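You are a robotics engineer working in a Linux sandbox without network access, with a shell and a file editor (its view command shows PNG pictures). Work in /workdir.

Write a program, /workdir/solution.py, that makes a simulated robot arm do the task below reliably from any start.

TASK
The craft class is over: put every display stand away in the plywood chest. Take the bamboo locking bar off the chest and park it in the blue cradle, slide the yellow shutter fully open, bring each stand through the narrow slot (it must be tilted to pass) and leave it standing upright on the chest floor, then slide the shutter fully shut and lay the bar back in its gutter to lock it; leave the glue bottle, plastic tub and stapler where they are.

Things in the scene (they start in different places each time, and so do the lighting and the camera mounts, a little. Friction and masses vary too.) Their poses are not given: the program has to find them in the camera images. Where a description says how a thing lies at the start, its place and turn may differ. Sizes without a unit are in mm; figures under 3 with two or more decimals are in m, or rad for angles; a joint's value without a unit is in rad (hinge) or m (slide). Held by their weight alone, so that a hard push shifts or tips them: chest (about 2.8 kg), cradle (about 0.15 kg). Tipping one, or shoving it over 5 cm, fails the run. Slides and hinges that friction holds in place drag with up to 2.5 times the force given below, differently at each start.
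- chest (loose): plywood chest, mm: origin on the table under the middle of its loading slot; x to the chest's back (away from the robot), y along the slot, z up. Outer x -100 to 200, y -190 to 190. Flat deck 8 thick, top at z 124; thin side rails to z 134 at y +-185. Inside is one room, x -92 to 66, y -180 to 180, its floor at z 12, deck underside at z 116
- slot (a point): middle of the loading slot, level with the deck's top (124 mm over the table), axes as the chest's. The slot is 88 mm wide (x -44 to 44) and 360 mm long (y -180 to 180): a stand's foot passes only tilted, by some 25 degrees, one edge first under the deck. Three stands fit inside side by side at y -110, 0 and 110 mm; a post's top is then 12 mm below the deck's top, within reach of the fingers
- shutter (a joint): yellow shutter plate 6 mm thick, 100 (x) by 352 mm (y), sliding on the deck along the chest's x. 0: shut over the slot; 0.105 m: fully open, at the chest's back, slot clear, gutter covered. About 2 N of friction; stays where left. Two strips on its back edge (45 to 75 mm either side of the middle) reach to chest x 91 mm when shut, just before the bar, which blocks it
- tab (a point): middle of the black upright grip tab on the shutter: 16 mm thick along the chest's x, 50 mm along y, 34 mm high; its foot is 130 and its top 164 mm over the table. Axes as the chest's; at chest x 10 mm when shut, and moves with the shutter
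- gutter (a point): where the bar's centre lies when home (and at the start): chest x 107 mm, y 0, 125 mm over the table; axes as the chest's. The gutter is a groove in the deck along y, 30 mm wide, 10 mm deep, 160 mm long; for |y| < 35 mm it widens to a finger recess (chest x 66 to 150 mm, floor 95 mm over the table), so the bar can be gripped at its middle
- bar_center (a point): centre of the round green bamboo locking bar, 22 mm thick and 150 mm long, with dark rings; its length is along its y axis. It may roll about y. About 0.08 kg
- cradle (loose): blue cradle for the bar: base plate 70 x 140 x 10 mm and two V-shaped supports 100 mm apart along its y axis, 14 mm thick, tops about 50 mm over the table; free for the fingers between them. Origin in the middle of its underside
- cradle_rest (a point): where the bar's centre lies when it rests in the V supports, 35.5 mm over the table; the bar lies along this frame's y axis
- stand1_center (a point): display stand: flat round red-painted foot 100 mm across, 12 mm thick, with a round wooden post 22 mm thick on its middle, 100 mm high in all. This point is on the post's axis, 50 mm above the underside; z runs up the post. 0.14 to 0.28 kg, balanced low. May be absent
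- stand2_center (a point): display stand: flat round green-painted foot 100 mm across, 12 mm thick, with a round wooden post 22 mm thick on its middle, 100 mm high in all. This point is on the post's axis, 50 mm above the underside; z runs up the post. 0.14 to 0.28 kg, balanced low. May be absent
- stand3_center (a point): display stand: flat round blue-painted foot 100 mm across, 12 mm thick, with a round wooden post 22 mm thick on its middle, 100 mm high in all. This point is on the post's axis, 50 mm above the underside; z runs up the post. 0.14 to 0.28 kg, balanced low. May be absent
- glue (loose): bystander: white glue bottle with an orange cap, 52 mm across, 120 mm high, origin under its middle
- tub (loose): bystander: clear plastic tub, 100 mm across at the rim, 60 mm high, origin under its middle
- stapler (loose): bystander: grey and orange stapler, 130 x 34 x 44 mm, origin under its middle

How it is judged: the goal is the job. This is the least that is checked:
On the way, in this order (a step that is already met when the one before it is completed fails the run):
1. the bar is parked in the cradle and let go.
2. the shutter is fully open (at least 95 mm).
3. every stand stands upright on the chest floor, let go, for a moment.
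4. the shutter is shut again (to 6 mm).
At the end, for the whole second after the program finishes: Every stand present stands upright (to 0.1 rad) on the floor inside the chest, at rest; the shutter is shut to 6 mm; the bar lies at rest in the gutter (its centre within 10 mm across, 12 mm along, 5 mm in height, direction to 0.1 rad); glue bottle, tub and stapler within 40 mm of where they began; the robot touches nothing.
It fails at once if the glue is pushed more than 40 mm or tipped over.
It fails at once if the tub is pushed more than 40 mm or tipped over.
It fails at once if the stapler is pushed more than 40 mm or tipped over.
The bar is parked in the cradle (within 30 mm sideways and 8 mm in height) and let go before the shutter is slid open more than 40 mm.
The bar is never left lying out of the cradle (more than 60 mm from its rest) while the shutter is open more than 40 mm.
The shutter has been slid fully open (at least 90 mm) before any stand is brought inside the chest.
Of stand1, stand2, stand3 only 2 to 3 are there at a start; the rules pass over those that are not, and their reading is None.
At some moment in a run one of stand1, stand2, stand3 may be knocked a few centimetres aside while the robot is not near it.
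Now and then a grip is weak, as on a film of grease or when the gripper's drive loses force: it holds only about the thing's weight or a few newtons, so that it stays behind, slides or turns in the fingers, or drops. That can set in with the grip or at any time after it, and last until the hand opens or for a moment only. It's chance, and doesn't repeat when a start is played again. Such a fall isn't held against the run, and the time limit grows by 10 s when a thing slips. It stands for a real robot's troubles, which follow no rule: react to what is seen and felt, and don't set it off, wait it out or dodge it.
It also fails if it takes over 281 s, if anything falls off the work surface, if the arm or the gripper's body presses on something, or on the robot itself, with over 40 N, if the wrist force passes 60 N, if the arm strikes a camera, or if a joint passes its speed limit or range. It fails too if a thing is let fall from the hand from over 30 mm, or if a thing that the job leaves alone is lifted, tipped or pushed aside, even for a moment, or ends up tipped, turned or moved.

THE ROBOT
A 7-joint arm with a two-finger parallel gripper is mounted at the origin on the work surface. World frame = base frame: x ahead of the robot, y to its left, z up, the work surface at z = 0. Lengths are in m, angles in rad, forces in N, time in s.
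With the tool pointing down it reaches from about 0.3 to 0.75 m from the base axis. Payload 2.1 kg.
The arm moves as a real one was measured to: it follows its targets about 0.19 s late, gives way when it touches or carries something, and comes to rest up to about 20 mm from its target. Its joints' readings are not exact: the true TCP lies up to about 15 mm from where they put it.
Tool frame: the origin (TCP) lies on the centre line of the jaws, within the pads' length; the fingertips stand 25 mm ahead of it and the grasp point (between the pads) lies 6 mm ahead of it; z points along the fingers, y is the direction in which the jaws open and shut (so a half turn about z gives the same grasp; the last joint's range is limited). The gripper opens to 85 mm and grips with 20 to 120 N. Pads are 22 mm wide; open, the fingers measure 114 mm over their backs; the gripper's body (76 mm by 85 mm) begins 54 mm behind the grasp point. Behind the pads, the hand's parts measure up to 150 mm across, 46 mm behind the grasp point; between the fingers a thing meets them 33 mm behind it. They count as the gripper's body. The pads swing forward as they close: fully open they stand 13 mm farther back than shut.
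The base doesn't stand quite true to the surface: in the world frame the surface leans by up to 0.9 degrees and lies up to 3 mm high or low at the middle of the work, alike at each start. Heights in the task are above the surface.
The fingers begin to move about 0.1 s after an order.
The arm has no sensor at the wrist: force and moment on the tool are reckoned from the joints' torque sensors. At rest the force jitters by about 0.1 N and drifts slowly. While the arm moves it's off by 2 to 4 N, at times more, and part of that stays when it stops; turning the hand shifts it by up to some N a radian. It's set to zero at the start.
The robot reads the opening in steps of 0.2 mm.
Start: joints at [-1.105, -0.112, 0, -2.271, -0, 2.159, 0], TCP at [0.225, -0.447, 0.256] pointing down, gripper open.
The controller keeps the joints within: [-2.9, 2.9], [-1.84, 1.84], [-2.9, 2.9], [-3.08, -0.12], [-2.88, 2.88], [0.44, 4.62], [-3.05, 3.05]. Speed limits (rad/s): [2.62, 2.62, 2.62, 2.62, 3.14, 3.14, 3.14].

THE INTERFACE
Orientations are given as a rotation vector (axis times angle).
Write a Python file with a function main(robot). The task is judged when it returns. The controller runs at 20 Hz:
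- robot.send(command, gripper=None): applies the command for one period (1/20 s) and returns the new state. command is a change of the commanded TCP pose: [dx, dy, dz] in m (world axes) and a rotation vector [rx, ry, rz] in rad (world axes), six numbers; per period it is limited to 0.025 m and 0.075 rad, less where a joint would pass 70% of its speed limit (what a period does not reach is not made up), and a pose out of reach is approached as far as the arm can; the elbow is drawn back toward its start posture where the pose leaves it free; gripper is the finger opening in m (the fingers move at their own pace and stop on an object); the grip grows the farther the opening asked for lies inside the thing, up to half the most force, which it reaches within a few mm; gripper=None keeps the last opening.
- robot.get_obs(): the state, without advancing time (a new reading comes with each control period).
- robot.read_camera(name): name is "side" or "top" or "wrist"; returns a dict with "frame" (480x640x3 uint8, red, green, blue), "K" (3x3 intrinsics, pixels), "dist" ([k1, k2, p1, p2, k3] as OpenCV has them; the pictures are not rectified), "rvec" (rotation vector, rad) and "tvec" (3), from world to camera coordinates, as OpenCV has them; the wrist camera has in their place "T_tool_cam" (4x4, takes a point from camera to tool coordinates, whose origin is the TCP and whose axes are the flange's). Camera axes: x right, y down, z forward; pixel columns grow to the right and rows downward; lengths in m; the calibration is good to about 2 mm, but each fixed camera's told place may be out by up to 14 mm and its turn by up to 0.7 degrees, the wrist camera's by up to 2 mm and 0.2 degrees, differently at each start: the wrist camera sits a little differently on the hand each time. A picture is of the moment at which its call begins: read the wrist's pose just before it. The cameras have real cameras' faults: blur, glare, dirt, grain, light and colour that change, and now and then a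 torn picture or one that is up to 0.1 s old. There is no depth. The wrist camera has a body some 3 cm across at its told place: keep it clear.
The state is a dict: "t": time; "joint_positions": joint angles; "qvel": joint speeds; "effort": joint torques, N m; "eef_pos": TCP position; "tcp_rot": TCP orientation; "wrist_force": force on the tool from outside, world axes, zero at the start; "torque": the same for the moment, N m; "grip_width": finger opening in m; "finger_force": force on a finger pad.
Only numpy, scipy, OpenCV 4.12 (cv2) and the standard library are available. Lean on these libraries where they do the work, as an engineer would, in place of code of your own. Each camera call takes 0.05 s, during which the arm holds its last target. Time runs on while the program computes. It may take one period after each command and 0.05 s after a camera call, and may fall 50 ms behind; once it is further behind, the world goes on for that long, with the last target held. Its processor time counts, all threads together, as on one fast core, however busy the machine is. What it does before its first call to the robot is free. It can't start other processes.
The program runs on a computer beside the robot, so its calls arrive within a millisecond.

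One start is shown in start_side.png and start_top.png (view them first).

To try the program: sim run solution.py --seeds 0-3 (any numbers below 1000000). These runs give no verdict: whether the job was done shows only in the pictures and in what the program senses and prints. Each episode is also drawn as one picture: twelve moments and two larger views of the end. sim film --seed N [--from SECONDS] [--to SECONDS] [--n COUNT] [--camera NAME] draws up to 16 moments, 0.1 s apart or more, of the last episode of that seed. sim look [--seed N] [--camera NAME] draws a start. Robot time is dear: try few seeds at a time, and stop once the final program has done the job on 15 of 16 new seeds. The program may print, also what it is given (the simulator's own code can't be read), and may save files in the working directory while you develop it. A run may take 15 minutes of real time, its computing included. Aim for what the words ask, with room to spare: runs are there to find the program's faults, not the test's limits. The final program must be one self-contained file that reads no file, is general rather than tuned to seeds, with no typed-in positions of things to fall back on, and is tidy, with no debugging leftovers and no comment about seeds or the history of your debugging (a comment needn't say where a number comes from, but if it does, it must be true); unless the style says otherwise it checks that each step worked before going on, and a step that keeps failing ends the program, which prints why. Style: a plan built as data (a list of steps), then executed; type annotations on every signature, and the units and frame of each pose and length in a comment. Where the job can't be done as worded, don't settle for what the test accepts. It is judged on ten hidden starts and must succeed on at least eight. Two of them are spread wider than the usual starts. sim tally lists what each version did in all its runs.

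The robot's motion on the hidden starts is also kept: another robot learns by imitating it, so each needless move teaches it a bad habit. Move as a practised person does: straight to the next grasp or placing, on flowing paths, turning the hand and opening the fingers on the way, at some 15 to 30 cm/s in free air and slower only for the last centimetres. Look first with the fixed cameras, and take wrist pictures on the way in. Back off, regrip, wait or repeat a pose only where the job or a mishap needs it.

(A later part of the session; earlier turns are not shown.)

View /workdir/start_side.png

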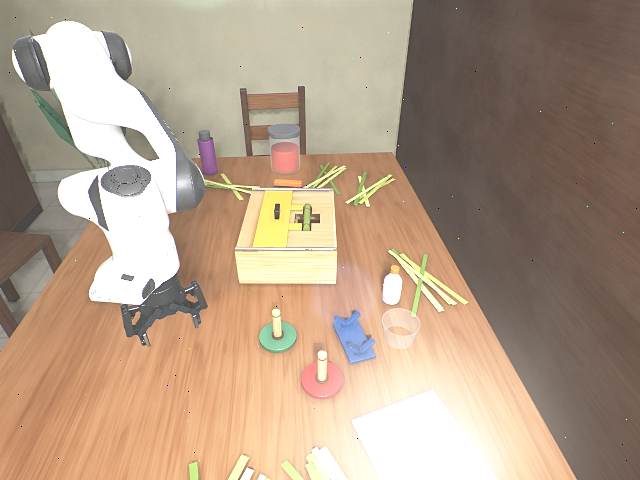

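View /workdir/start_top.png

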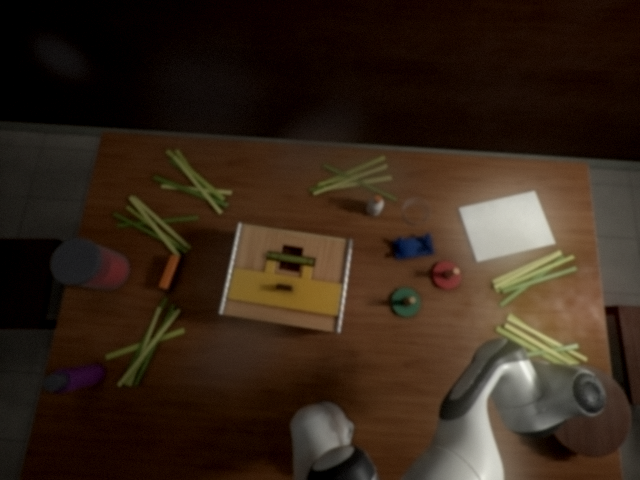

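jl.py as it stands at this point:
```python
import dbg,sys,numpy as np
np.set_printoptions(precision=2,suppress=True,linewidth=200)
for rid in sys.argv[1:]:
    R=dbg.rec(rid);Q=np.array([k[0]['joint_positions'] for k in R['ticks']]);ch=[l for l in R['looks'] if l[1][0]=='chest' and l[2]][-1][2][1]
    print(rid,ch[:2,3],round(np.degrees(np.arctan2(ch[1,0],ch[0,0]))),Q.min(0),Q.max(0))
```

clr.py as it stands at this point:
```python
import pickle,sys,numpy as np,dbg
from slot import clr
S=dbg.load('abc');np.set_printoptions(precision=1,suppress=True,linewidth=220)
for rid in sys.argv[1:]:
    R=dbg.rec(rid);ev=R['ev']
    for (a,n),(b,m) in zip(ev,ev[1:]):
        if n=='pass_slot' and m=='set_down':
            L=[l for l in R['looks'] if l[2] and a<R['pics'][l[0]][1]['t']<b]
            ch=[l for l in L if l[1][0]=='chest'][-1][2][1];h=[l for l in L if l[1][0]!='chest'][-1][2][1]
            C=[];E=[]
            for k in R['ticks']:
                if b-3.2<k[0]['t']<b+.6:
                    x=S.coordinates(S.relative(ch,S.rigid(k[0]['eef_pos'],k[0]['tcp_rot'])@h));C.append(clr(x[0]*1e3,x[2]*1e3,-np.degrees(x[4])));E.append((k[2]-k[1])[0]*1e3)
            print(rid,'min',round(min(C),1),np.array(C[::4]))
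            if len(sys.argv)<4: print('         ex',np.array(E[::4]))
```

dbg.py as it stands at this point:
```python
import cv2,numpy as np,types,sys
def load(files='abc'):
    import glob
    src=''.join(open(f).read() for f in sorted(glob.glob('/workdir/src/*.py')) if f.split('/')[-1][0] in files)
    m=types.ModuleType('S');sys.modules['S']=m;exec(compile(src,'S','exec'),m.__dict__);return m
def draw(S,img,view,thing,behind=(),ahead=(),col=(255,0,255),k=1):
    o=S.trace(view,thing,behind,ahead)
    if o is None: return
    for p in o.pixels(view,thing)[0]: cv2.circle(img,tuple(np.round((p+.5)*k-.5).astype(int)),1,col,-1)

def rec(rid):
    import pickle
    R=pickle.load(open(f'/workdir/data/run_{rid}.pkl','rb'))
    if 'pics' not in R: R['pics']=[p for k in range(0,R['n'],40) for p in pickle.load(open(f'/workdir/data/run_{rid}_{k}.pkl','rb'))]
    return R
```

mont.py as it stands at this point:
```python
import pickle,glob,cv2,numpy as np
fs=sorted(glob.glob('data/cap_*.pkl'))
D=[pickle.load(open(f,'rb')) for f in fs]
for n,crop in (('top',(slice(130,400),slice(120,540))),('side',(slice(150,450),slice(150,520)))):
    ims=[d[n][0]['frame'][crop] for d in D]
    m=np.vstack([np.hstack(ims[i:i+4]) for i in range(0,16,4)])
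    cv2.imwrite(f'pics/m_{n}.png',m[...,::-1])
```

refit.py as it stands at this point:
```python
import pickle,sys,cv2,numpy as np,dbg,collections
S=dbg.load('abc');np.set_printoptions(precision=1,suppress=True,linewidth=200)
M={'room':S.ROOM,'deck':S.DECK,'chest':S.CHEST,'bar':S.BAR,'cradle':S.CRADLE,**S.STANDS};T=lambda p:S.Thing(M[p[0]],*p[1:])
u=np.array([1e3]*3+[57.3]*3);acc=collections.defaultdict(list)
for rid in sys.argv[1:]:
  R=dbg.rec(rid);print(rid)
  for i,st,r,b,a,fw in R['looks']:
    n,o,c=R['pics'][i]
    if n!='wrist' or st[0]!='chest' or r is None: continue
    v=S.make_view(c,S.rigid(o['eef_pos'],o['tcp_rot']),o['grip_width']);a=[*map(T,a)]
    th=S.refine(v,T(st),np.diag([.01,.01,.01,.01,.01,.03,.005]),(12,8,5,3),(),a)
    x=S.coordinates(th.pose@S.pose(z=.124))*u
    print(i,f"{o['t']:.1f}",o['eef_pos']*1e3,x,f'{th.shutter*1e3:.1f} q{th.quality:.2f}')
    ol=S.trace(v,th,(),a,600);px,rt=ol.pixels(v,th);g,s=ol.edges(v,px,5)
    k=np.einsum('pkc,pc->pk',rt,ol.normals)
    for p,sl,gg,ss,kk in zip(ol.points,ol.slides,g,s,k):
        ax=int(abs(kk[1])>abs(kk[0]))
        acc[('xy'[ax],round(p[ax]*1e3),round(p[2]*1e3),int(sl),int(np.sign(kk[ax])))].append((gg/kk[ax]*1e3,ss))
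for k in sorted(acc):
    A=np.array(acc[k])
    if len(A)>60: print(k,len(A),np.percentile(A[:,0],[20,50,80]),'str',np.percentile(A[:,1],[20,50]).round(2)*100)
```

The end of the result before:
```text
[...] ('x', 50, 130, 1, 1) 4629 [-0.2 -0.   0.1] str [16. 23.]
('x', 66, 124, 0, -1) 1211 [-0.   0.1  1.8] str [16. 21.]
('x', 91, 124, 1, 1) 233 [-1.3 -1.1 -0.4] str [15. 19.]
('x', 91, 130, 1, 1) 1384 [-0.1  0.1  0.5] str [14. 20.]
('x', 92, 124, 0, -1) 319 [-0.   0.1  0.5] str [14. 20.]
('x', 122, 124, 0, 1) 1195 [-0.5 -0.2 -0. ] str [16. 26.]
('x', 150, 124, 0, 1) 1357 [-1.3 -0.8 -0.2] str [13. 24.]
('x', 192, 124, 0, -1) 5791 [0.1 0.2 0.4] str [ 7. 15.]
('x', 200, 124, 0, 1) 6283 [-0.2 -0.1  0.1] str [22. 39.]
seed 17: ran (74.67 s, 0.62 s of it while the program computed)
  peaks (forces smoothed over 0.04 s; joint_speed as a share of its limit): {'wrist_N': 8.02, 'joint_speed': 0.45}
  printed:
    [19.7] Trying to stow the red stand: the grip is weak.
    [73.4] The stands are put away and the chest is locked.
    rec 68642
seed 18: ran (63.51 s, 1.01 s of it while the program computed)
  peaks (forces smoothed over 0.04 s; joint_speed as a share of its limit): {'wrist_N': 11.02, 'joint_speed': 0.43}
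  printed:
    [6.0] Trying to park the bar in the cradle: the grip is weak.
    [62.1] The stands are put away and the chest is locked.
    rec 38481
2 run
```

```bash
cd /workdir; python3 summ.py 68642 38481; python3 jl.py 68642 38481; python3 clr.py 68642 38481 x 2>/dev/null| cut -c1-150; python3 rep.py 68642 looks 43 60 | cut -c1-140; sim film --seed 17 --from 46 --to 59 --n 16 --camera side
```

View /workdir/pics/part_2_17.png

```text
68642 down dz5.9 F1.3 | down dz3.0 F3.3 | slot F4.8 e[6.  2.8] | down dz1.0 F1.5 | slot F4.2 e[5.4 3.1] | down dz1.2 F-0.2 | slot F4.8 e[4.5 3.8] | down dz1.4 F2.0 | down dz0.8 F4.2
    q {'chest': (32, 0.66, 0.83), 'bar': (22, 0.63, 0.93), 'cradle': (13, 0.75, 0.8), 'red': (13, 0.78, 0.88), 'blue': (11, 0.84, 0.89), 'green': (12, 0.82, 0.91)}
    bar [108.8  -0.4 125.2] shutter 0.1 max 104.9 chest moved [-1.1  2.3  0.9] placed [array([ -8.2, 116.6,  18.6]), array([-8.8,  1.4,  7.4]), array([  -9.1, -114.7,    7.4])]
    weak at [19.7] [10.4]
38481 down dz2.5 F2.6 | down dz8.1 F5.8 | slot F4.9 e[7.  2.9] | down dz4.1 F6.6 | slot F4.1 e[5.8 3. ] | down dz1.1 F0.2 | down dz-0.2 F1.2
    q {'chest': (28, 0.66, 0.81), 'bar': (23, 0.51, 0.94), 'cradle': (13, 0.74, 0.88), 'blue': (10, 0.8, 0.91), 'green': (12, 0.71, 0.84)}
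    bar [107.6  -0.7 125.2] shutter 0.1 max 105.1 chest moved [-0.6  1.4  0.4] placed [array([-8.4, 79.6, 10.3]), array([ -8.7, -75.4,   8.2])]
    weak at [6.] [1.8]
68642 [0.43 0.13] -1 [-1.11 -0.52 -0.41 -2.92 -0.31  1.62 -0.6 ] [ 0.44  0.76  0.78 -1.24  0.2   2.92  1.9 ]
38481 [0.45 0.15] -5 [-1.11 -0.52 -0.35 -2.95 -0.51  1.79 -1.43] [ 0.36  0.73  0.95 -1.26  0.19  2.99  2.01]
68642 min 7.7 [20.6 19.8 15.8 16.8 12.8 11.8 12.5 12.5 11.9  7.7 10.   8.   9.2 11.  10.7 12.2 16.4 20.9 23.3]
68642 min 7.5 [28.8 22.2 19.3 17.4 13.8 11.5 11.3 12.3 11.2  7.5  8.9  9.6 10.1 11.2 10.8 12.5 16.6 21.4 23.7]
68642 min 6.4 [30.1 21.2 19.8 18.9 15.6 12.6 12.5 12.  11.3  6.6  7.7  9.8 10.3 10.9 10.6 12.8 17.1 21.4 23.7]
38481 min 7.6 [34.5 19.5 18.  19.1 12.1 10.7 13.5 10.7 11.8  8.6 10.4  7.7  9.1 10.6 10.6 12.5 17.2 21.  22.8]
38481 min 7.3 [35.3 27.  21.8 20.3 14.  11.9  9.6 12.4 10.6  7.7  8.4  9.6  9.8 11.  11.2 12.3 16.2 20.5 24. ]
42 43.92 wrist [421.8 130.1 158.8] blue [418.8 126.9  15.   -1.3  -2.2  -0.3] 0.0 q 1.0
43 46.17 wrist [ 517.  -328.   229.4] green [ 454.9 -410.     5.5   -1.3    0.     0. ] 0.0 q 0.82
44 46.37 wrist [ 524.6 -374.1  225.6] green [ 454.1 -409.2    6.2   -1.3    0.     0. ] 0.0 q 0.86
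45 46.57 wrist [ 527.2 -398.6  211.8] green [ 453.5 -408.9    5.6   -1.3    0.     0. ] 0.0 q 0.86
46 46.77 wrist [ 522.7 -406.1  196.8] green [ 453.1 -408.7    5.6   -1.3    0.     0. ] 0.0 q 0.86
47 46.97 wrist [ 516.3 -411.9  180.2] green [ 453.  -408.4    5.6   -1.3    0.     0. ] 0.0 q 0.86
48 51.87 wrist [ 420.  -115.   282.4] chest [426.5 120.    5.9  -1.4  -1.9  -0.5] 103.8 q 0.84
48 51.87 wrist [ 420.  -115.   282.4] green [ 27.3   2.3  81.5   0.   20.8 180. ] 0.0 q 0.89
49 52.07 wrist [418.6 -70.4 278.5] chest [426.6 120.3   5.1  -1.4  -1.8  -0.6] 102.5 q 0.82
49 52.07 wrist [418.6 -70.4 278.5] green [ 27.4   2.3  81.5   0.   21.3 180. ] 0.0 q 0.93
50 52.27 wrist [417.3 -47.9 272.2] chest [427.1 121.2   7.   -1.4  -1.9  -0.6] 103.6 q 0.81
50 52.27 wrist [417.3 -47.9 272.2] green [ 27.6   2.4  82.    0.   21.3 180. ] 0.0 q 0.93
51 52.47 wrist [413.6 -36.7 263.8] chest [426.8 121.9   7.7  -1.4  -1.9  -0.7] 103.5 q 0.74
51 52.47 wrist [413.6 -36.7 263.8] green [ 27.6   2.3  81.8   0.   21.4 180. ] 0.0 q 0.94
52 52.67 wrist [409.3 -25.3 255. ] chest [426.1 122.2   6.9  -1.4  -1.7  -0.6] 103.3 q 0.87
52 52.67 wrist [409.3 -25.3 255. ] green [ 27.5   2.3  81.9   0.   21.4 180. ] 0.0 q 0.93
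53 52.87 wrist [406.1 -12.9 245.7] chest [425.9 122.8   8.   -1.4  -1.8  -0.8] 103.8 q 0.79
53 52.87 wrist [406.1 -12.9 245.7] green [ 27.6   2.3  82.    0.   21.4 180. ] 0.0 q 0.95
54 58.12 wrist [415.7  10.8 157.6] green [413.9   8.2  16.   -1.4  -2.1  -0.6] 0.0 q 0.99
55 59.32 wrist [477.   67.  249.4] chest [427.4 124.2   5.4  -1.4  -2.4  -0.3] 102.7 q 0.74
56 59.52 wrist [489.8  85.5 256.1] chest [427.9 125.    5.6  -1.5  -2.2  -0.4] 102.6 q 0.78
57 59.72 wrist [502.   96.1 261.3] chest [428.3 125.8   5.6  -1.5  -2.2  -0.5] 102.9 q 0.7
58 59.92 wrist [515.  106.7 263.6] chest [428.6 126.5   5.4  -1.5  -2.1  -0.5] 104.5 q 0.8
picture: /workdir/pics/part_2_17.png
```

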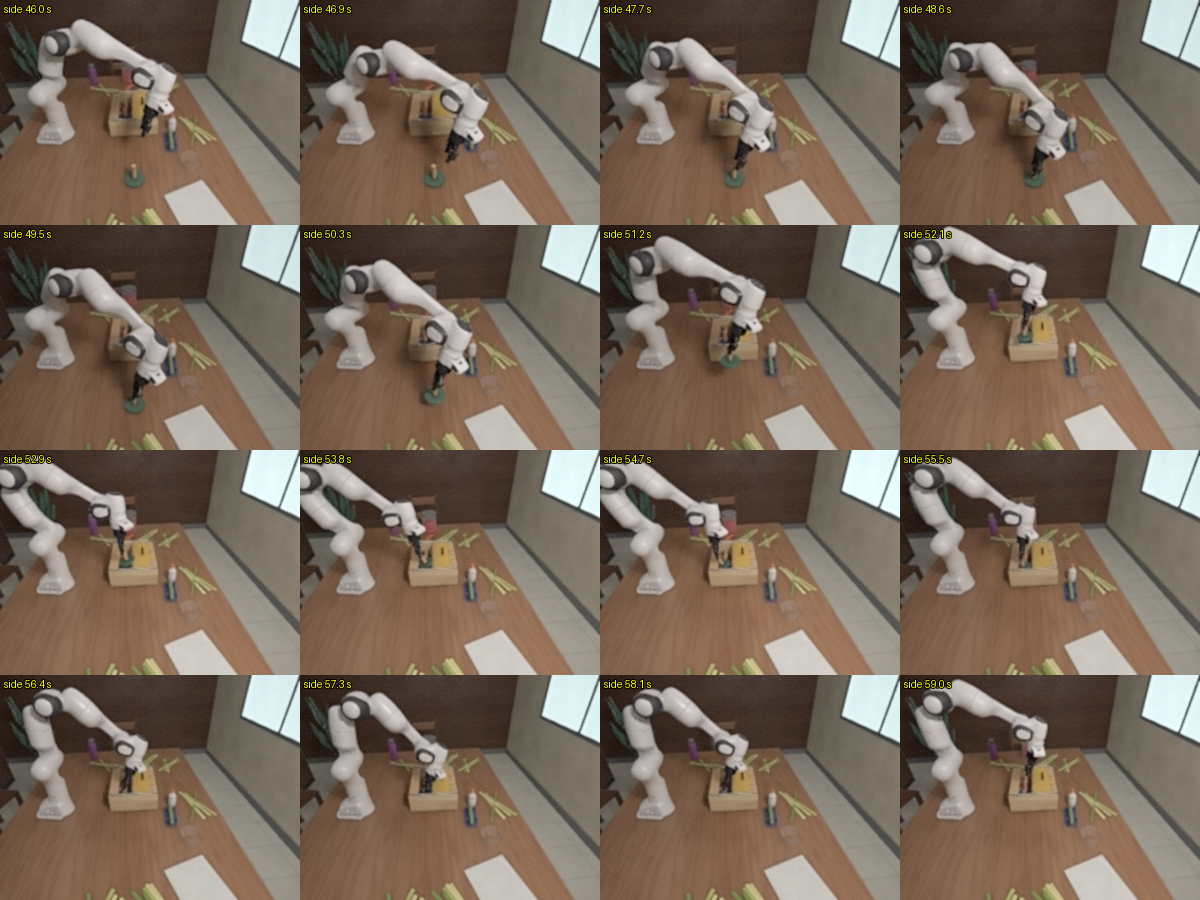

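```bash
cd /workdir; cat > glue.py <<'E'
import dbg,glob,pickle,numpy as np,cv2,re
S=dbg.load('abc');np.set_printoptions(precision=0,suppress=True)
S.COLOURS['white']=(215,210,200);S.TINTS['white']=S.OPPONENT@S.LOG_TABLE[[215,210,200]]
G=S.Model((S.Part(S.cylinder(.026,(0,.085)),'white'),S.Part(S.cylinder(.013,(.1,.12)),'unknown')),'white',.04)
src=[(pickle.load(open(f,'rb'))['side'][0]) for f in sorted(glob.glob('data/cap_*'))]
for r in '96704 21418 71734 00725 86612 11116 28323 47654'.split()[5:]: src.append(dbg.rec(r)['pics'][0][2])
for c in src:
    v=S.make_view(c,S.pose(z=5),.08);cr=S.survey(v,S.CRADLE,[S.pose(yaw=a) for a in np.arange(-.6,.6,.15)],lambda g:g[:,0]>0)
    P=S.box(np.arange(.6,.9,.003),np.arange(-.3,.15,.003),(0,));P=P[np.linalg.norm(P-cr.pose[:3,3],axis=1)>.06]
    ol=S.trace(v,S.Thing(G,S.pose(.75,-.05)));sc=S.support(ol.contrast(v,v.project(P[:,None]+ol.points),2))
    print(S.apply(np.linalg.inv(cr.pose),P[sc.argmax()])[:2]*1e3,round(sc.max(),2))
E
python3 glue.py; sed -e "s/st\[0\]!='chest'/st[0]!='cradle'/; s/np.diag(\[.01,.01,.01,.01,.01,.03,.005\])/np.diag([.01,.01,.02,.003,.003,.03,0])/; s/^    print(i,f.*/    pass/; s/round(p\[ax\]\*1e3)/int(round(p[ax]*250)*4)/;s/round(p\[2\]\*1e3)/int(round(p[2]*200)*5)/" refit.py > refit2.py; python3 refit2.py 47654 28323 86612 96704 21418 68642
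```

```text
[142.  73.] 0.99
[117.  18.] 0.93
[196.  -6.] 0.99
[ 91. 121.] 0.96
[151. 199.] 0.99
[128.  98.] 0.99
[127. 108.] 0.97
[138.  85.] 0.95
[180.  88.] 0.95
[ 72. 183.] 0.97
[156.  10.] 0.98
[197.   5.] 0.99
[-19. 175.] 1.0
[205. -83.] 0.97
[ 80. 111.] 0.87
[148. -11.] 0.97
[135.  42.] 0.99
[ 18. 140.] 0.91
[130. 127.] 0.97
47654
28323
86612
96704
21418
68642
('x', -36, 0, 0, -1) 201 [-0.6 -0.   0.9] str [23. 27.]
('x', -36, 10, 0, -1) 3136 [-0.1  0.1  0.3] str [23. 27.]
('x', -36, 45, 0, -1) 910 [-0.6 -0.4 -0.1] str [21. 27.]
('x', 36, 10, 0, 1) 4015 [-0.1  0.1  0.5] str [19. 24.]
('x', 36, 45, 0, 1) 951 [-1.8 -1.3 -0.5] str [20. 26.]
('y', -56, 35, 0, -1) 178 [-2.1 -1.1 -0.5] str [26. 31.]
('y', -56, 40, 0, -1) 194 [-2.1 -0.8 -0.2] str [25. 31.]
('y', -56, 45, 0, -1) 183 [-1.6 -0.   0.4] str [24. 29.]
('y', -56, 50, 0, -1) 119 [-0.   0.4  1.7] str [20. 24.]
('y', -44, 40, 0, 1) 87 [-0.8  0.5  1. ] str [14. 23.]
('y', -44, 45, 0, 1) 68 [-0.7  0.8  1.1] str [19. 25.]
('y', 44, 45, 0, -1) 219 [0.5 1.1 1.8] str [13. 21.]
('y', 44, 50, 0, -1) 491 [0.5 0.9 1.4] str [20. 25.]
('y', 56, 40, 0, 1) 351 [-0.3  0.2  0.7] str [19. 24.]
('y', 56, 45, 0, 1) 284 [0.2 0.6 1.1] str [15. 22.]
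('y', 72, 0, 0, 1) 1785 [-0.8 -0.3  0.1] str [19. 27.]
```

```bash
cd /workdir && cat src/a_head.py src/b_models.py src/c_vision.py
```

```bash
cd /workdir && cat src/d_arm.py src/f_plan.py
```

```bash
cd /workdir && head -c 29000 src/e_job.py; wc src/*
```

```text
"""Put the display stands away in the plywood chest, then shut and lock it.

Units are m, rad, N and s throughout. A pose is a 4x4 matrix that takes points from a thing's
own frame to the world (robot base) frame, unless its comment names another frame.

Things are found by fitting the outlines of simple solid models to colour edges: roughly in the
fixed cameras, then exactly in the wrist camera while the hand closes in. The arm follows
smoothed paths through waypoints that move with those estimates. `make_plan` lists the steps.
"""
from __future__ import annotations

from collections import deque
from collections.abc import Callable, Sequence
from contextlib import suppress
from dataclasses import dataclass, replace
from functools import partial
from typing import Any

import cv2
import numpy as np
from scipy.spatial.transform import Rotation

Array = np.ndarray
cv2.setNumThreads(1)

# ---------------------------------------------------------------------------------- poses


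def pose(x: float = 0.0, y: float = 0.0, z: float = 0.0,
         yaw: float = 0.0, pitch: float = 0.0, roll: float = 0.0) -> Array:
    """Pose from a position (m) and turns about z, the new y and the new x (rad)."""
    matrix = np.eye(4)
    matrix[:3, :3] = Rotation.from_euler("ZYX", [yaw, pitch, roll]).as_matrix()
    matrix[:3, 3] = x, y, z
    return matrix


def rigid(position: Array, rotvec: Array) -> Array:
    """Pose from a position (m) and a rotation vector (rad)."""
    matrix = np.eye(4)
    matrix[:3, :3] = cv2.Rodrigues(np.asarray(rotvec, float))[0]
    matrix[:3, 3] = position
    return matrix


def coordinates(matrix: Array) -> Array:
    """The six arguments of `pose` that give this pose."""
    return np.r_[matrix[:3, 3], Rotation.from_matrix(matrix[:3, :3]).as_euler("ZYX")]


def apply(matrix: Array, points: Array) -> Array:
    return np.asarray(points) @ matrix[:3, :3].T + matrix[:3, 3]


def relative(frame: Array, matrix: Array) -> Array:
    """A world pose expressed in `frame`."""
    return np.linalg.inv(frame) @ matrix


def heading(matrix: Array) -> float:
    """Turn of a pose's x axis about the vertical (rad)."""
    return float(np.arctan2(matrix[1, 0], matrix[0, 0]))


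def lean(matrix: Array) -> float:
    """Angle between a pose's z axis and that of the frame it is given in (rad)."""
    return float(np.arccos(np.clip(matrix[2, 2], -1.0, 1.0)))


# --------------------------------------------------------------------------------- models

# Typical colours (red, green, blue). Only the contrast between neighbours is used.
COLOURS = {
    "table": (180, 125, 88), "plywood": (220, 175, 120), "post": (205, 150, 95),
    "yellow": (215, 170, 60), "steel": (160, 155, 150), "dark": (55, 45, 38),
    "bamboo": (105, 128, 60), "red": (200, 70, 72), "green": (70, 130, 90),
    "blue": (60, 85, 150), "inside": (135, 120, 85), "ochre": (130, 100, 35),
    "pale": (225, 200, 135), "unknown": (128, 128, 128),
}


@dataclass(frozen=True)
class Part:
    corners: Array  # of a convex solid, m, in the thing's frame
    colour: str
    slides: bool = False  # moves with the shutter


@dataclass(frozen=True)
class Model:
    parts: tuple[Part, ...]  # later parts hide earlier ones
    colour: str  # the telltale colour ...
    height: float  # ... and how far above the origin it shows, m
    ringed: bool = False  # has thin dark lines that could be taken for its edges


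def box(x: Sequence[float], y: Sequence[float], z: Sequence[float]) -> Array:
    """Corners (m) of a box with these bounds (m)."""
    return np.array([(i, j, k) for i in x for j in y for k in z], float)


def cylinder(radius: float, z: Sequence[float]) -> Array:
    """Rim points (m) of a cylinder about the z axis."""
    angles = np.linspace(0, 2 * np.pi, 48, endpoint=False)
    return np.array([(radius * np.cos(a), radius * np.sin(a), k) for a in angles for k in z])


# Chest frame: origin on the table under the slot's middle, x to its back, y along the slot.
DECK_Z = 0.124
FLOOR_Z = 0.012
CHEST_X = (-0.100, 0.200)
CHEST_Y = (-0.190, 0.190)
ROOM_Y = 0.180
SHUTTER_TRAVEL = 0.105
TAB_X = 0.010
TAB_TOP = 0.164
GUTTER = pose(0.107, 0.0, 0.125)  # the bar at home
CRADLE_REST = pose(z=0.0355)  # the parked bar, in the cradle's frame
BAR_RADIUS = 0.011
# Stand frame: origin in the middle of the foot's underside, z up the post.
FOOT_RADIUS = 0.050
POST_RADIUS = 0.011
POST_TOP = 0.100

SHUTTER_PLATES = (((-0.050, 0.050), (-0.176, 0.176)), ((0.050, 0.091), (0.045, 0.075)),
                  ((0.050, 0.091), (-0.075, -0.045)))

CHEST = Model((
    Part(box(CHEST_X, CHEST_Y, (0.0, DECK_Z)), "unknown"),
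    Part(box(CHEST_X, CHEST_Y, (DECK_Z,)), "plywood"),
    Part(box((0.192, CHEST_X[1]), CHEST_Y, (DECK_Z,)), "pale"),
    Part(box((-0.044, 0.044), (-ROOM_Y, ROOM_Y), (DECK_Z,)), "inside"),
    Part(box((0.066, 0.150), (-0.035, 0.035), (DECK_Z,)), "dark"),
    Part(box((0.092, 0.122), (-0.080, 0.080), (DECK_Z,)), "dark"),
    *(Part(box(x, y, (DECK_Z, 0.130)), "ochre", slides=True) for x, y in SHUTTER_PLATES),
    *(Part(box(x, y, (0.130,)), "yellow", slides=True) for x, y in SHUTTER_PLATES),
    *(Part(box(CHEST_X, (s * 0.181, s * 0.189), (DECK_Z, 0.134)), "unknown") for s in (-1, 1)),
    *(Part(box(CHEST_X, (s * 0.181, s * 0.189), (0.134,)), "steel") for s in (-1, 1)),
    Part(box((TAB_X - 0.008, TAB_X + 0.008), (-0.025, 0.025), (0.130, TAB_TOP)), "unknown", slides=True),
), "yellow", 0.130)

# What lies behind and in front of a stand that is seen through the open slot.
ROOM = Model((Part(box(CHEST_X, CHEST_Y, (FLOOR_Z, DECK_Z)), "inside"),), "inside", FLOOR_Z)
DECK = Model(tuple(Part(box(x, CHEST_Y, (0.116, 0.126)), "unknown") for x in ((-0.1, -0.042), (0.042, 0.2))),
             "unknown", DECK_Z)

BAR = Model((Part(apply(pose(roll=np.pi / 2), cylinder(BAR_RADIUS, (-0.075, 0.075))), "bamboo"),),
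            "bamboo", 0.0, ringed=True)

CRADLE = Model((
    Part(box((-0.035, 0.035), (-0.070, 0.070), (0.0, 0.010)), "blue"),
    *(Part(apply(pose(y=y, z=0.020, yaw=yaw, pitch=-np.pi / 4),
                 box((0.0, 0.044), (-0.007, 0.007), (-0.008, 0.0))), "blue")
      for y in (-0.050, 0.050) for yaw in (0.0, np.pi)),
), "blue", 0.010)

STANDS = {colour: Model((
    Part(cylinder(FOOT_RADIUS, (0.0, 0.012)), colour),
    Part(cylinder(0.014, (0.012, 0.018)), "unknown"),
    Part(cylinder(POST_RADIUS, (0.018, POST_TOP)), "post"),
), colour, 0.012) for colour in ("red", "green", "blue")}


def hand_solids(opening: float) -> list[Array]:
    """Convex solids (m, tool frame) around what the wrist camera sees of the hand at this opening (m)."""
    inner = opening / 2 - 0.002
    tip = 0.026 - 0.013 * (opening / 0.085) ** 2
    solids = [box((-0.018, 0.018), (-0.075, 0.075), (-0.070, -0.052))]
    for s in (-1, 1):
        solids.append(np.r_[box((-0.009, 0.009), (s * inner, s * (inner + 0.013)), (tip,)),
                            box((-0.014, 0.014), (s * inner, s * (inner + 0.020)), (tip - 0.032, -0.052))])
        solids.append(np.r_[box((-0.018, 0.018), (s * inner, s * (inner + 0.030)), (tip - 0.046,)),
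                            box((-0.018, 0.018), (s * inner, s * 0.075), (-0.052,))])
    return solids


# --------------------------------------------------------------------------------- vision

# Log colour -> (brightness, red-green, yellow-blue). Brightness counts for little, so that
# shadows and wood grain hardly show.
OPPONENT = np.array([[0.07, 0.07, 0.07], [1.0, -1.0, 0.0], [0.35, 0.35, -0.7]], np.float32)
LOG_TABLE = np.log(np.arange(256, dtype=np.float32) + 8.0)
TINTS = {name: OPPONENT @ LOG_TABLE[list(rgb)] for name, rgb in COLOURS.items()}
# Points on the table (m, world frame) at which things are looked for.
WORK_AREA = np.stack(np.meshgrid(np.arange(0.0, 0.85, 0.008), np.arange(-0.70, 0.70, 0.008), 0.0), -1)[:, :, 0]


def sample(image: Array, pixels: Array) -> Array:
    """The image's values at a two-dimensional array of pixels."""
    return cv2.remap(image, pixels.astype(np.float32), None, cv2.INTER_LINEAR, borderMode=cv2.BORDER_REPLICATE)


@dataclass(frozen=True)
class Thing:
    model: Model
    pose: Array
    shutter: float = 0.0  # how far the sliding parts have moved along the thing's x, m
    quality: float = 0.0  # share of the visible outline that the picture confirmed

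    def solids(self) -> list[Array]:
        """Corners of each part, m, in the thing's frame."""
        return [part.corners + (self.shutter * part.slides, 0.0, 0.0) for part in self.model.parts]

    def within(self, frame: Array) -> Thing:
        """The thing with its pose given in `frame`."""
        return replace(self, pose=relative(frame, self.pose))

    def moved(self, change: Array) -> Thing:
        """After a shift (3, m), a turn (3, rad), both in its own frame, and a shutter move (m)."""
        return replace(self, pose=self.pose @ rigid(change[:3], change[3:6]), shutter=self.shutter + change[6])


@dataclass(frozen=True)
class View:
    colours: Array  # the rectified picture
    tints: Array  # the same in opponent colours
    intrinsics: Array
    from_world: Array  # takes world points to the camera's frame
    hand: list[Array]  # solids that block the view, m, world frame

    def project(self, points: Array) -> Array:
        """Pixels of world points (m)."""
        rays = apply(self.from_world, points) @ self.intrinsics.T
        return rays[..., :2] / np.maximum(rays[..., 2:], 0.01)

    def within(self, frame: Array) -> View:
        """The view with `frame` in the place of the world's."""
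        return replace(self, from_world=self.from_world @ frame,
                       hand=[apply(np.linalg.inv(frame), solid) for solid in self.hand])

    def blurred(self, pixels: int) -> View:
        return replace(self, tints=cv2.blur(self.tints, (pixels, pixels)))


def make_view(picture: dict[str, Any], tool: Array, opening: float) -> View:
    """Prepare a camera's picture, taken with the TCP at pose `tool` and this finger opening (m)."""
    frame = cv2.medianBlur(picture["frame"], 3)
    if "T_tool_cam" in picture:
        frame = cv2.undistort(frame, picture["K"], picture["dist"])
        from_world = np.linalg.inv(tool @ picture["T_tool_cam"])
    else:
        from_world = rigid(picture["tvec"], picture["rvec"])
    tints = cv2.GaussianBlur(cv2.transform(cv2.LUT(frame, LOG_TABLE), OPPONENT), (3, 3), 0)
    return View(frame, tints, picture["K"], from_world, [apply(tool, solid) for solid in hand_solids(opening)])


@dataclass(frozen=True)
class Outline:
    """Points on the visible edges of a thing."""
    points: Array  # m, in the thing's frame, with the shutter shut
    slides: Array  # 1 where the point moves with the shutter
    normals: Array  # outward, in the picture
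    filters: Array  # turn the step in tint across the edge into 1 at the expected contrast

    def local(self, thing: Thing) -> Array:
        return self.points + np.outer(self.slides, (thing.shutter, 0.0, 0.0))

    def pixels(self, view: View, thing: Thing) -> tuple[Array, Array]:
        """Where the points appear, and their derivatives by the 7 numbers of `Thing.moved`."""
        local = self.local(thing)
        moves = np.zeros((len(local), 7, 3))
        moves[:, :3] = np.eye(3)
        moves[:, 3:6] = np.cross(np.eye(3), local[:, None])
        moves[:, 6, 0] = self.slides
        pixels = view.project(apply(thing.pose, local))
        nudged = view.project(apply(thing.pose, local[:, None] + 1e-5 * moves))
        return pixels, (nudged - pixels[:, None]) / 1e-5

    def steps(self, view: View, pixels: Array, gap: float) -> Array:
        """Tint `gap` pixels inside less tint as far outside, at pixels (tries x points x 2)."""
        return sample(view.tints, pixels - gap * self.normals) - sample(view.tints, pixels + gap * self.normals)

    def contrast(self, view: View, pixels: Array, gap: float) -> Array:
        """Edge strength at those pixels."""
        return np.einsum("tpc,pc->tp", self.steps(view, pixels, gap), self.filters)

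    def edges(self, view: View, pixels: Array, radius: int) -> tuple[Array, Array]:
        """How far outward (pixels) each point's edge lies, within `radius`, and its strength.

        Tint picks the edge; the sharper plain colours then place it.
        """
        offsets = np.arange(-radius, radius + 1)
        profile = self.contrast(view, pixels + offsets[:, None, None] * self.normals, 1.2)
        peak = (profile * (1 - 0.4 * (offsets[:, None] / radius) ** 2)).argmax(axis=0)
        close = offsets[peak] + np.arange(-4, 5)[:, None]
        colours = sample(view.colours, pixels + close[..., None] * self.normals).astype(np.float32)
        slope = np.einsum("tpc,pc->tp", colours[2:] - colours[:-2], colours[-2] - colours[1])
        weights = np.maximum(slope - 0.5 * slope.max(axis=0), 1e-6)
        return np.average(close[1:-1], axis=0, weights=weights), profile[peak, np.arange(len(peak))]


def trace(view: View, thing: Thing, behind: Sequence[Thing] = (), ahead: Sequence[Thing] = (),
          count: int = 200) -> Outline | None:
    """About `count` points on the edges of `thing` that show, given what lies behind and ahead."""
    height, width = view.tints.shape[:2]
    labels = np.zeros((height, width), np.uint8)
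    colours = ["table"]
    own = []

    def paint(world: Array, colour: str) -> Array:
        pixels = view.project(world).astype(np.float32)
        hull = cv2.convexHull(pixels, returnPoints=False).ravel()
        cv2.fillConvexPoly(labels, np.round(pixels[hull]).astype(np.int32), len(colours))
        colours.append(colour)
        return np.r_[hull, hull[0]]

    for other in (*behind, thing, *ahead):
        for part, solid in zip(other.model.parts, other.solids()):
            corners = apply(other.pose, solid)
            hull = paint(corners, part.colour)
            if other is thing and part.colour != "unknown":
                own.append((len(colours) - 1, part, part.corners[hull], view.project(corners[hull])))
    for solid in view.hand:
        paint(solid, "unknown")
    cv2.rectangle(labels, (0, 0), (width - 1, height - 1), len(colours) - 1, 10)

    tints = np.array([TINTS[colour] for colour in colours])
    known = np.array(colours) != "unknown"
    found = []
    for label, part, corners, pixels in own:
        sides = np.diff(pixels, axis=0)
        lengths = np.linalg.norm(sides, axis=1) + 1e-6
        run = np.r_[0.0, np.cumsum(lengths)]
        stops = np.linspace(0.0, run[-1], int(min(run[-1] / 2.5, 600)) + 1, endpoint=False)
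        side = np.searchsorted(run, stops, "right") - 1
        share = ((stops - run[side]) / lengths[side])[:, None]
        points = corners[side] * (1 - share) + corners[side + 1] * share
        normals = sides[side, ::-1] * (1, -1) / lengths[side, None]
        at = view.project(apply(thing.pose, points + (thing.shutter * part.slides, 0.0, 0.0)))
        inner, outer = (labels[tuple(np.clip(np.round(at + gap * normals), 0, (width - 1, height - 1))
                                     .astype(int).T[::-1])] for gap in (-1.5, 2.5))
        step = tints[label] - tints[outer]
        size = np.linalg.norm(step, axis=1, keepdims=True)
        keep = (inner == label) & (outer < label) & known[outer] & (size[:, 0] > 0.08)
        found.append(np.c_[points, np.full(len(points), part.slides), normals,
                           step / np.maximum(size * np.maximum(size, 0.2), 1e-6)][keep])
    rows = np.concatenate(found)
    if len(rows) < 15:
        return None
    rows = rows[np.linspace(0, len(rows) - 1, min(count, len(rows))).astype(int)].astype(np.float32)
    return Outline(rows[:, :3], rows[:, 3], rows[:, 4:6], rows[:, 6:])


def support(contrast: Array) -> Array:
    """How well each try's edges (tries x points) are borne out, at most 1."""
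    return np.tanh(2.5 * contrast).mean(axis=1)


def search(view: View, thing: Thing, outline: Outline, moves: Array, counts: Sequence[int]) -> Thing:
    """Best pose on a grid: up to `counts` times each row of `moves` (see `Thing.moved`), either way."""
    grid = np.stack(np.meshgrid(*(np.arange(-n, n + 1) for n in counts)), axis=-1).reshape(-1, len(counts))
    pixels, rates = outline.pixels(view, thing)
    shifts = (moves @ rates).astype(np.float32)
    blur = int(np.clip(np.median(np.linalg.norm(shifts[:, 0], axis=1)), 2, 11))
    tries = np.tensordot(grid.astype(np.float32), shifts, (1, 1)) + pixels.astype(np.float32)
    soft = view.blurred(blur | 1)
    contrast = outline.contrast(soft, tries, 0.6 * blur + 0.5)
    if thing.model.ringed:
        contrast = np.minimum(contrast, outline.contrast(soft, tries, 2.3 * blur))
    return thing.moved(grid[support(contrast).argmax()] @ moves)


def refine(view: View, start: Thing, freedom: Array, radii: Sequence[int],
           behind: Sequence[Thing] = (), ahead: Sequence[Thing] = ()) -> Thing | None:
    """Pull the outline onto the edges within each radius (pixels) in turn, by robust least squares.

    The rows of `freedom` (see `Thing.moved`) are the ways and amounts the pose may well be out.
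    """
    thing, total, outline = start, np.zeros(len(freedom)), None
    for turn, radius in enumerate(radii):
        outline = outline if turn % 2 else trace(view, thing, behind, ahead)
        if outline is None:
            return None
        pixels, rates = outline.pixels(view, thing)
        gaps, strength = outline.edges(view, pixels, radius)
        trust = np.clip(strength / 0.2, 0.0, 1.0) * 40 / len(gaps)
        design = np.einsum("pkc,pc->pk", rates, outline.normals) @ freedom.T
        misses = gaps
        for scale in (radius, radius / 1.5, radius / 2, radius / 2):
            weighted = design.T * trust / (1 + (misses / scale) ** 2) ** 2
            change = np.linalg.solve(weighted @ design + np.eye(len(total)), weighted @ gaps - total)
            misses = gaps - design @ change
        total += change
        thing = start.moved(total @ freedom)
    return replace(thing, quality=float(np.mean((np.abs(misses) < 1.6) & (strength > 0.06))))


def survey(view: View, model: Model, rests: Sequence[Array], allowed: Callable[[Array], Array],
           blur: int = 3, behind: Sequence[Thing] = ()) -> Thing | None:
    """Look for a thing all over the work area, in a view blurred over `blur` pixels.

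    `rests` are the poses it may lie in above the world's origin, all at one height; `allowed`
    picks out the points on the table (m, world frame) worth trying. The quality returned is
    the `support` of the best match.
    """
    rivals = ["red", "blue"] if model is BAR else sorted({"red", "green", "blue", "yellow"} - {model.colour})
    paints = np.array([TINTS[colour] - TINTS["table"] for colour in (model.colour, *rivals)])
    paints /= np.linalg.norm(paints, axis=1, keepdims=True)
    soft = view.blurred(blur)
    spots = view.project(WORK_AREA + apply(rests[0], (0.0, 0.0, model.height)))
    shown = np.all((spots > 0) & (spots < view.tints.shape[1::-1]), axis=2)
    seen = sample(soft.tints, spots)
    likeness = (seen - np.median(seen[shown][::9], axis=0)) @ paints.T
    painted = shown & (likeness[..., 0] > np.maximum(0.8 * likeness.max(axis=2), 0.1))
    places = WORK_AREA[cv2.dilate(painted.astype(np.uint8), np.ones((3, 3))) > 0]
    places = places[(np.abs(np.linalg.norm(places, axis=1) - 0.53) < 0.30) & allowed(places)]
    if not len(places):
        return None
    best, best_score = None, 0.0
    for rest in rests:
        outline = trace(view, Thing(model, pose(*np.median(places, axis=0)) @ rest), behind, count=60)
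        if outline is None:
            continue
        points = places[:, None].astype(np.float32) + apply(rest, outline.points).astype(np.float32)
        projection = view.intrinsics @ view.from_world[:3]
        steps = outline.steps(soft, cv2.perspectiveTransform(points, projection), 0.5 * blur + 0.5)
        hue = (outline.filters @ paints[0] > 0).astype(np.float32) @ steps @ paints.T
        scores = support(np.einsum("tpc,pc->tp", steps, outline.filters)) * (hue.argmax(axis=1) == 0)
        if scores.max() > best_score:
            best, best_score = Thing(model, pose(*places[scores.argmax()]) @ rest), scores.max()
    best = best and refine(view, best, np.diag([0.02, 0.02, 0.001, 0.0, 0.0, 0.1, 0.0]), (blur + 1, 3, 3), behind)
    outline = best and trace(view, best, behind)
    if outline is None:
        return None
    pixels = outline.pixels(view, best)[0]
    return replace(best, quality=float(support(outline.contrast(view, pixels[None], 2.0))[0]))


@dataclass(frozen=True)
class Leeway:
    """How far a thing may be from where it is expected."""
    moves: Array  # grid to search, see `search`
    counts: tuple[int, ...]
    freedom: Array  # see `refine`
    resting: bool = True  # it lies on something, so each fit starts from the expected height and lean


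class Tracker:
    """Follows one thing through wrist pictures, trusting only sightings that agree."""

    def __init__(self, thing: Thing, leeway: Leeway) -> None:
        self.thing = thing
        self.expect(leeway)

    def expect(self, leeway: Leeway) -> None:
        """Start afresh, keeping the estimate only as the place to look."""
        self.leeway = leeway
        self.anchor = coordinates(self.thing.pose)
        self.sightings: deque[Thing] = deque(maxlen=4)
        self.confirmed = False

    def look(self, view: View, behind: Sequence[Thing] = (), ahead: Sequence[Thing] = ()) -> Thing | None:
        """Update the estimate from a picture; returns what this picture alone showed."""
        start = self.thing
        if self.leeway.resting:
            start = replace(start, pose=pose(*np.where((0, 0, 1, 0, 1, 1), self.anchor, coordinates(start.pose))))
        outline = trace(view, start, behind, ahead, count=90)
        if outline is None:
            return None
        start = search(view, start, outline, self.leeway.moves, self.leeway.counts)
        seen = refine(view, start, self.leeway.freedom, (12, 8, 5, 3), behind, ahead)
        if seen is None or seen.quality < 0.5:
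            return None
        self.sightings.appendleft(seen)
        marks = np.array([[*apply(s.pose, (0.0, 0.0, s.model.height)), s.shutter] for s in self.sightings])
        agree = np.linalg.norm(marks[:, None] - marks, axis=2) < 0.004
        group = [s for s, same in zip(self.sightings, agree[agree.sum(axis=1).argmax()]) if same][:2]
        offset = np.mean([coordinates(relative(group[0].pose, s.pose)) for s in group], axis=0)
        self.thing = replace(group[0], pose=group[0].pose @ pose(*offset),
                             shutter=float(np.mean([s.shutter for s in group])))
        self.confirmed = len(group) > 1 and group[0] is seen
        return seen
```

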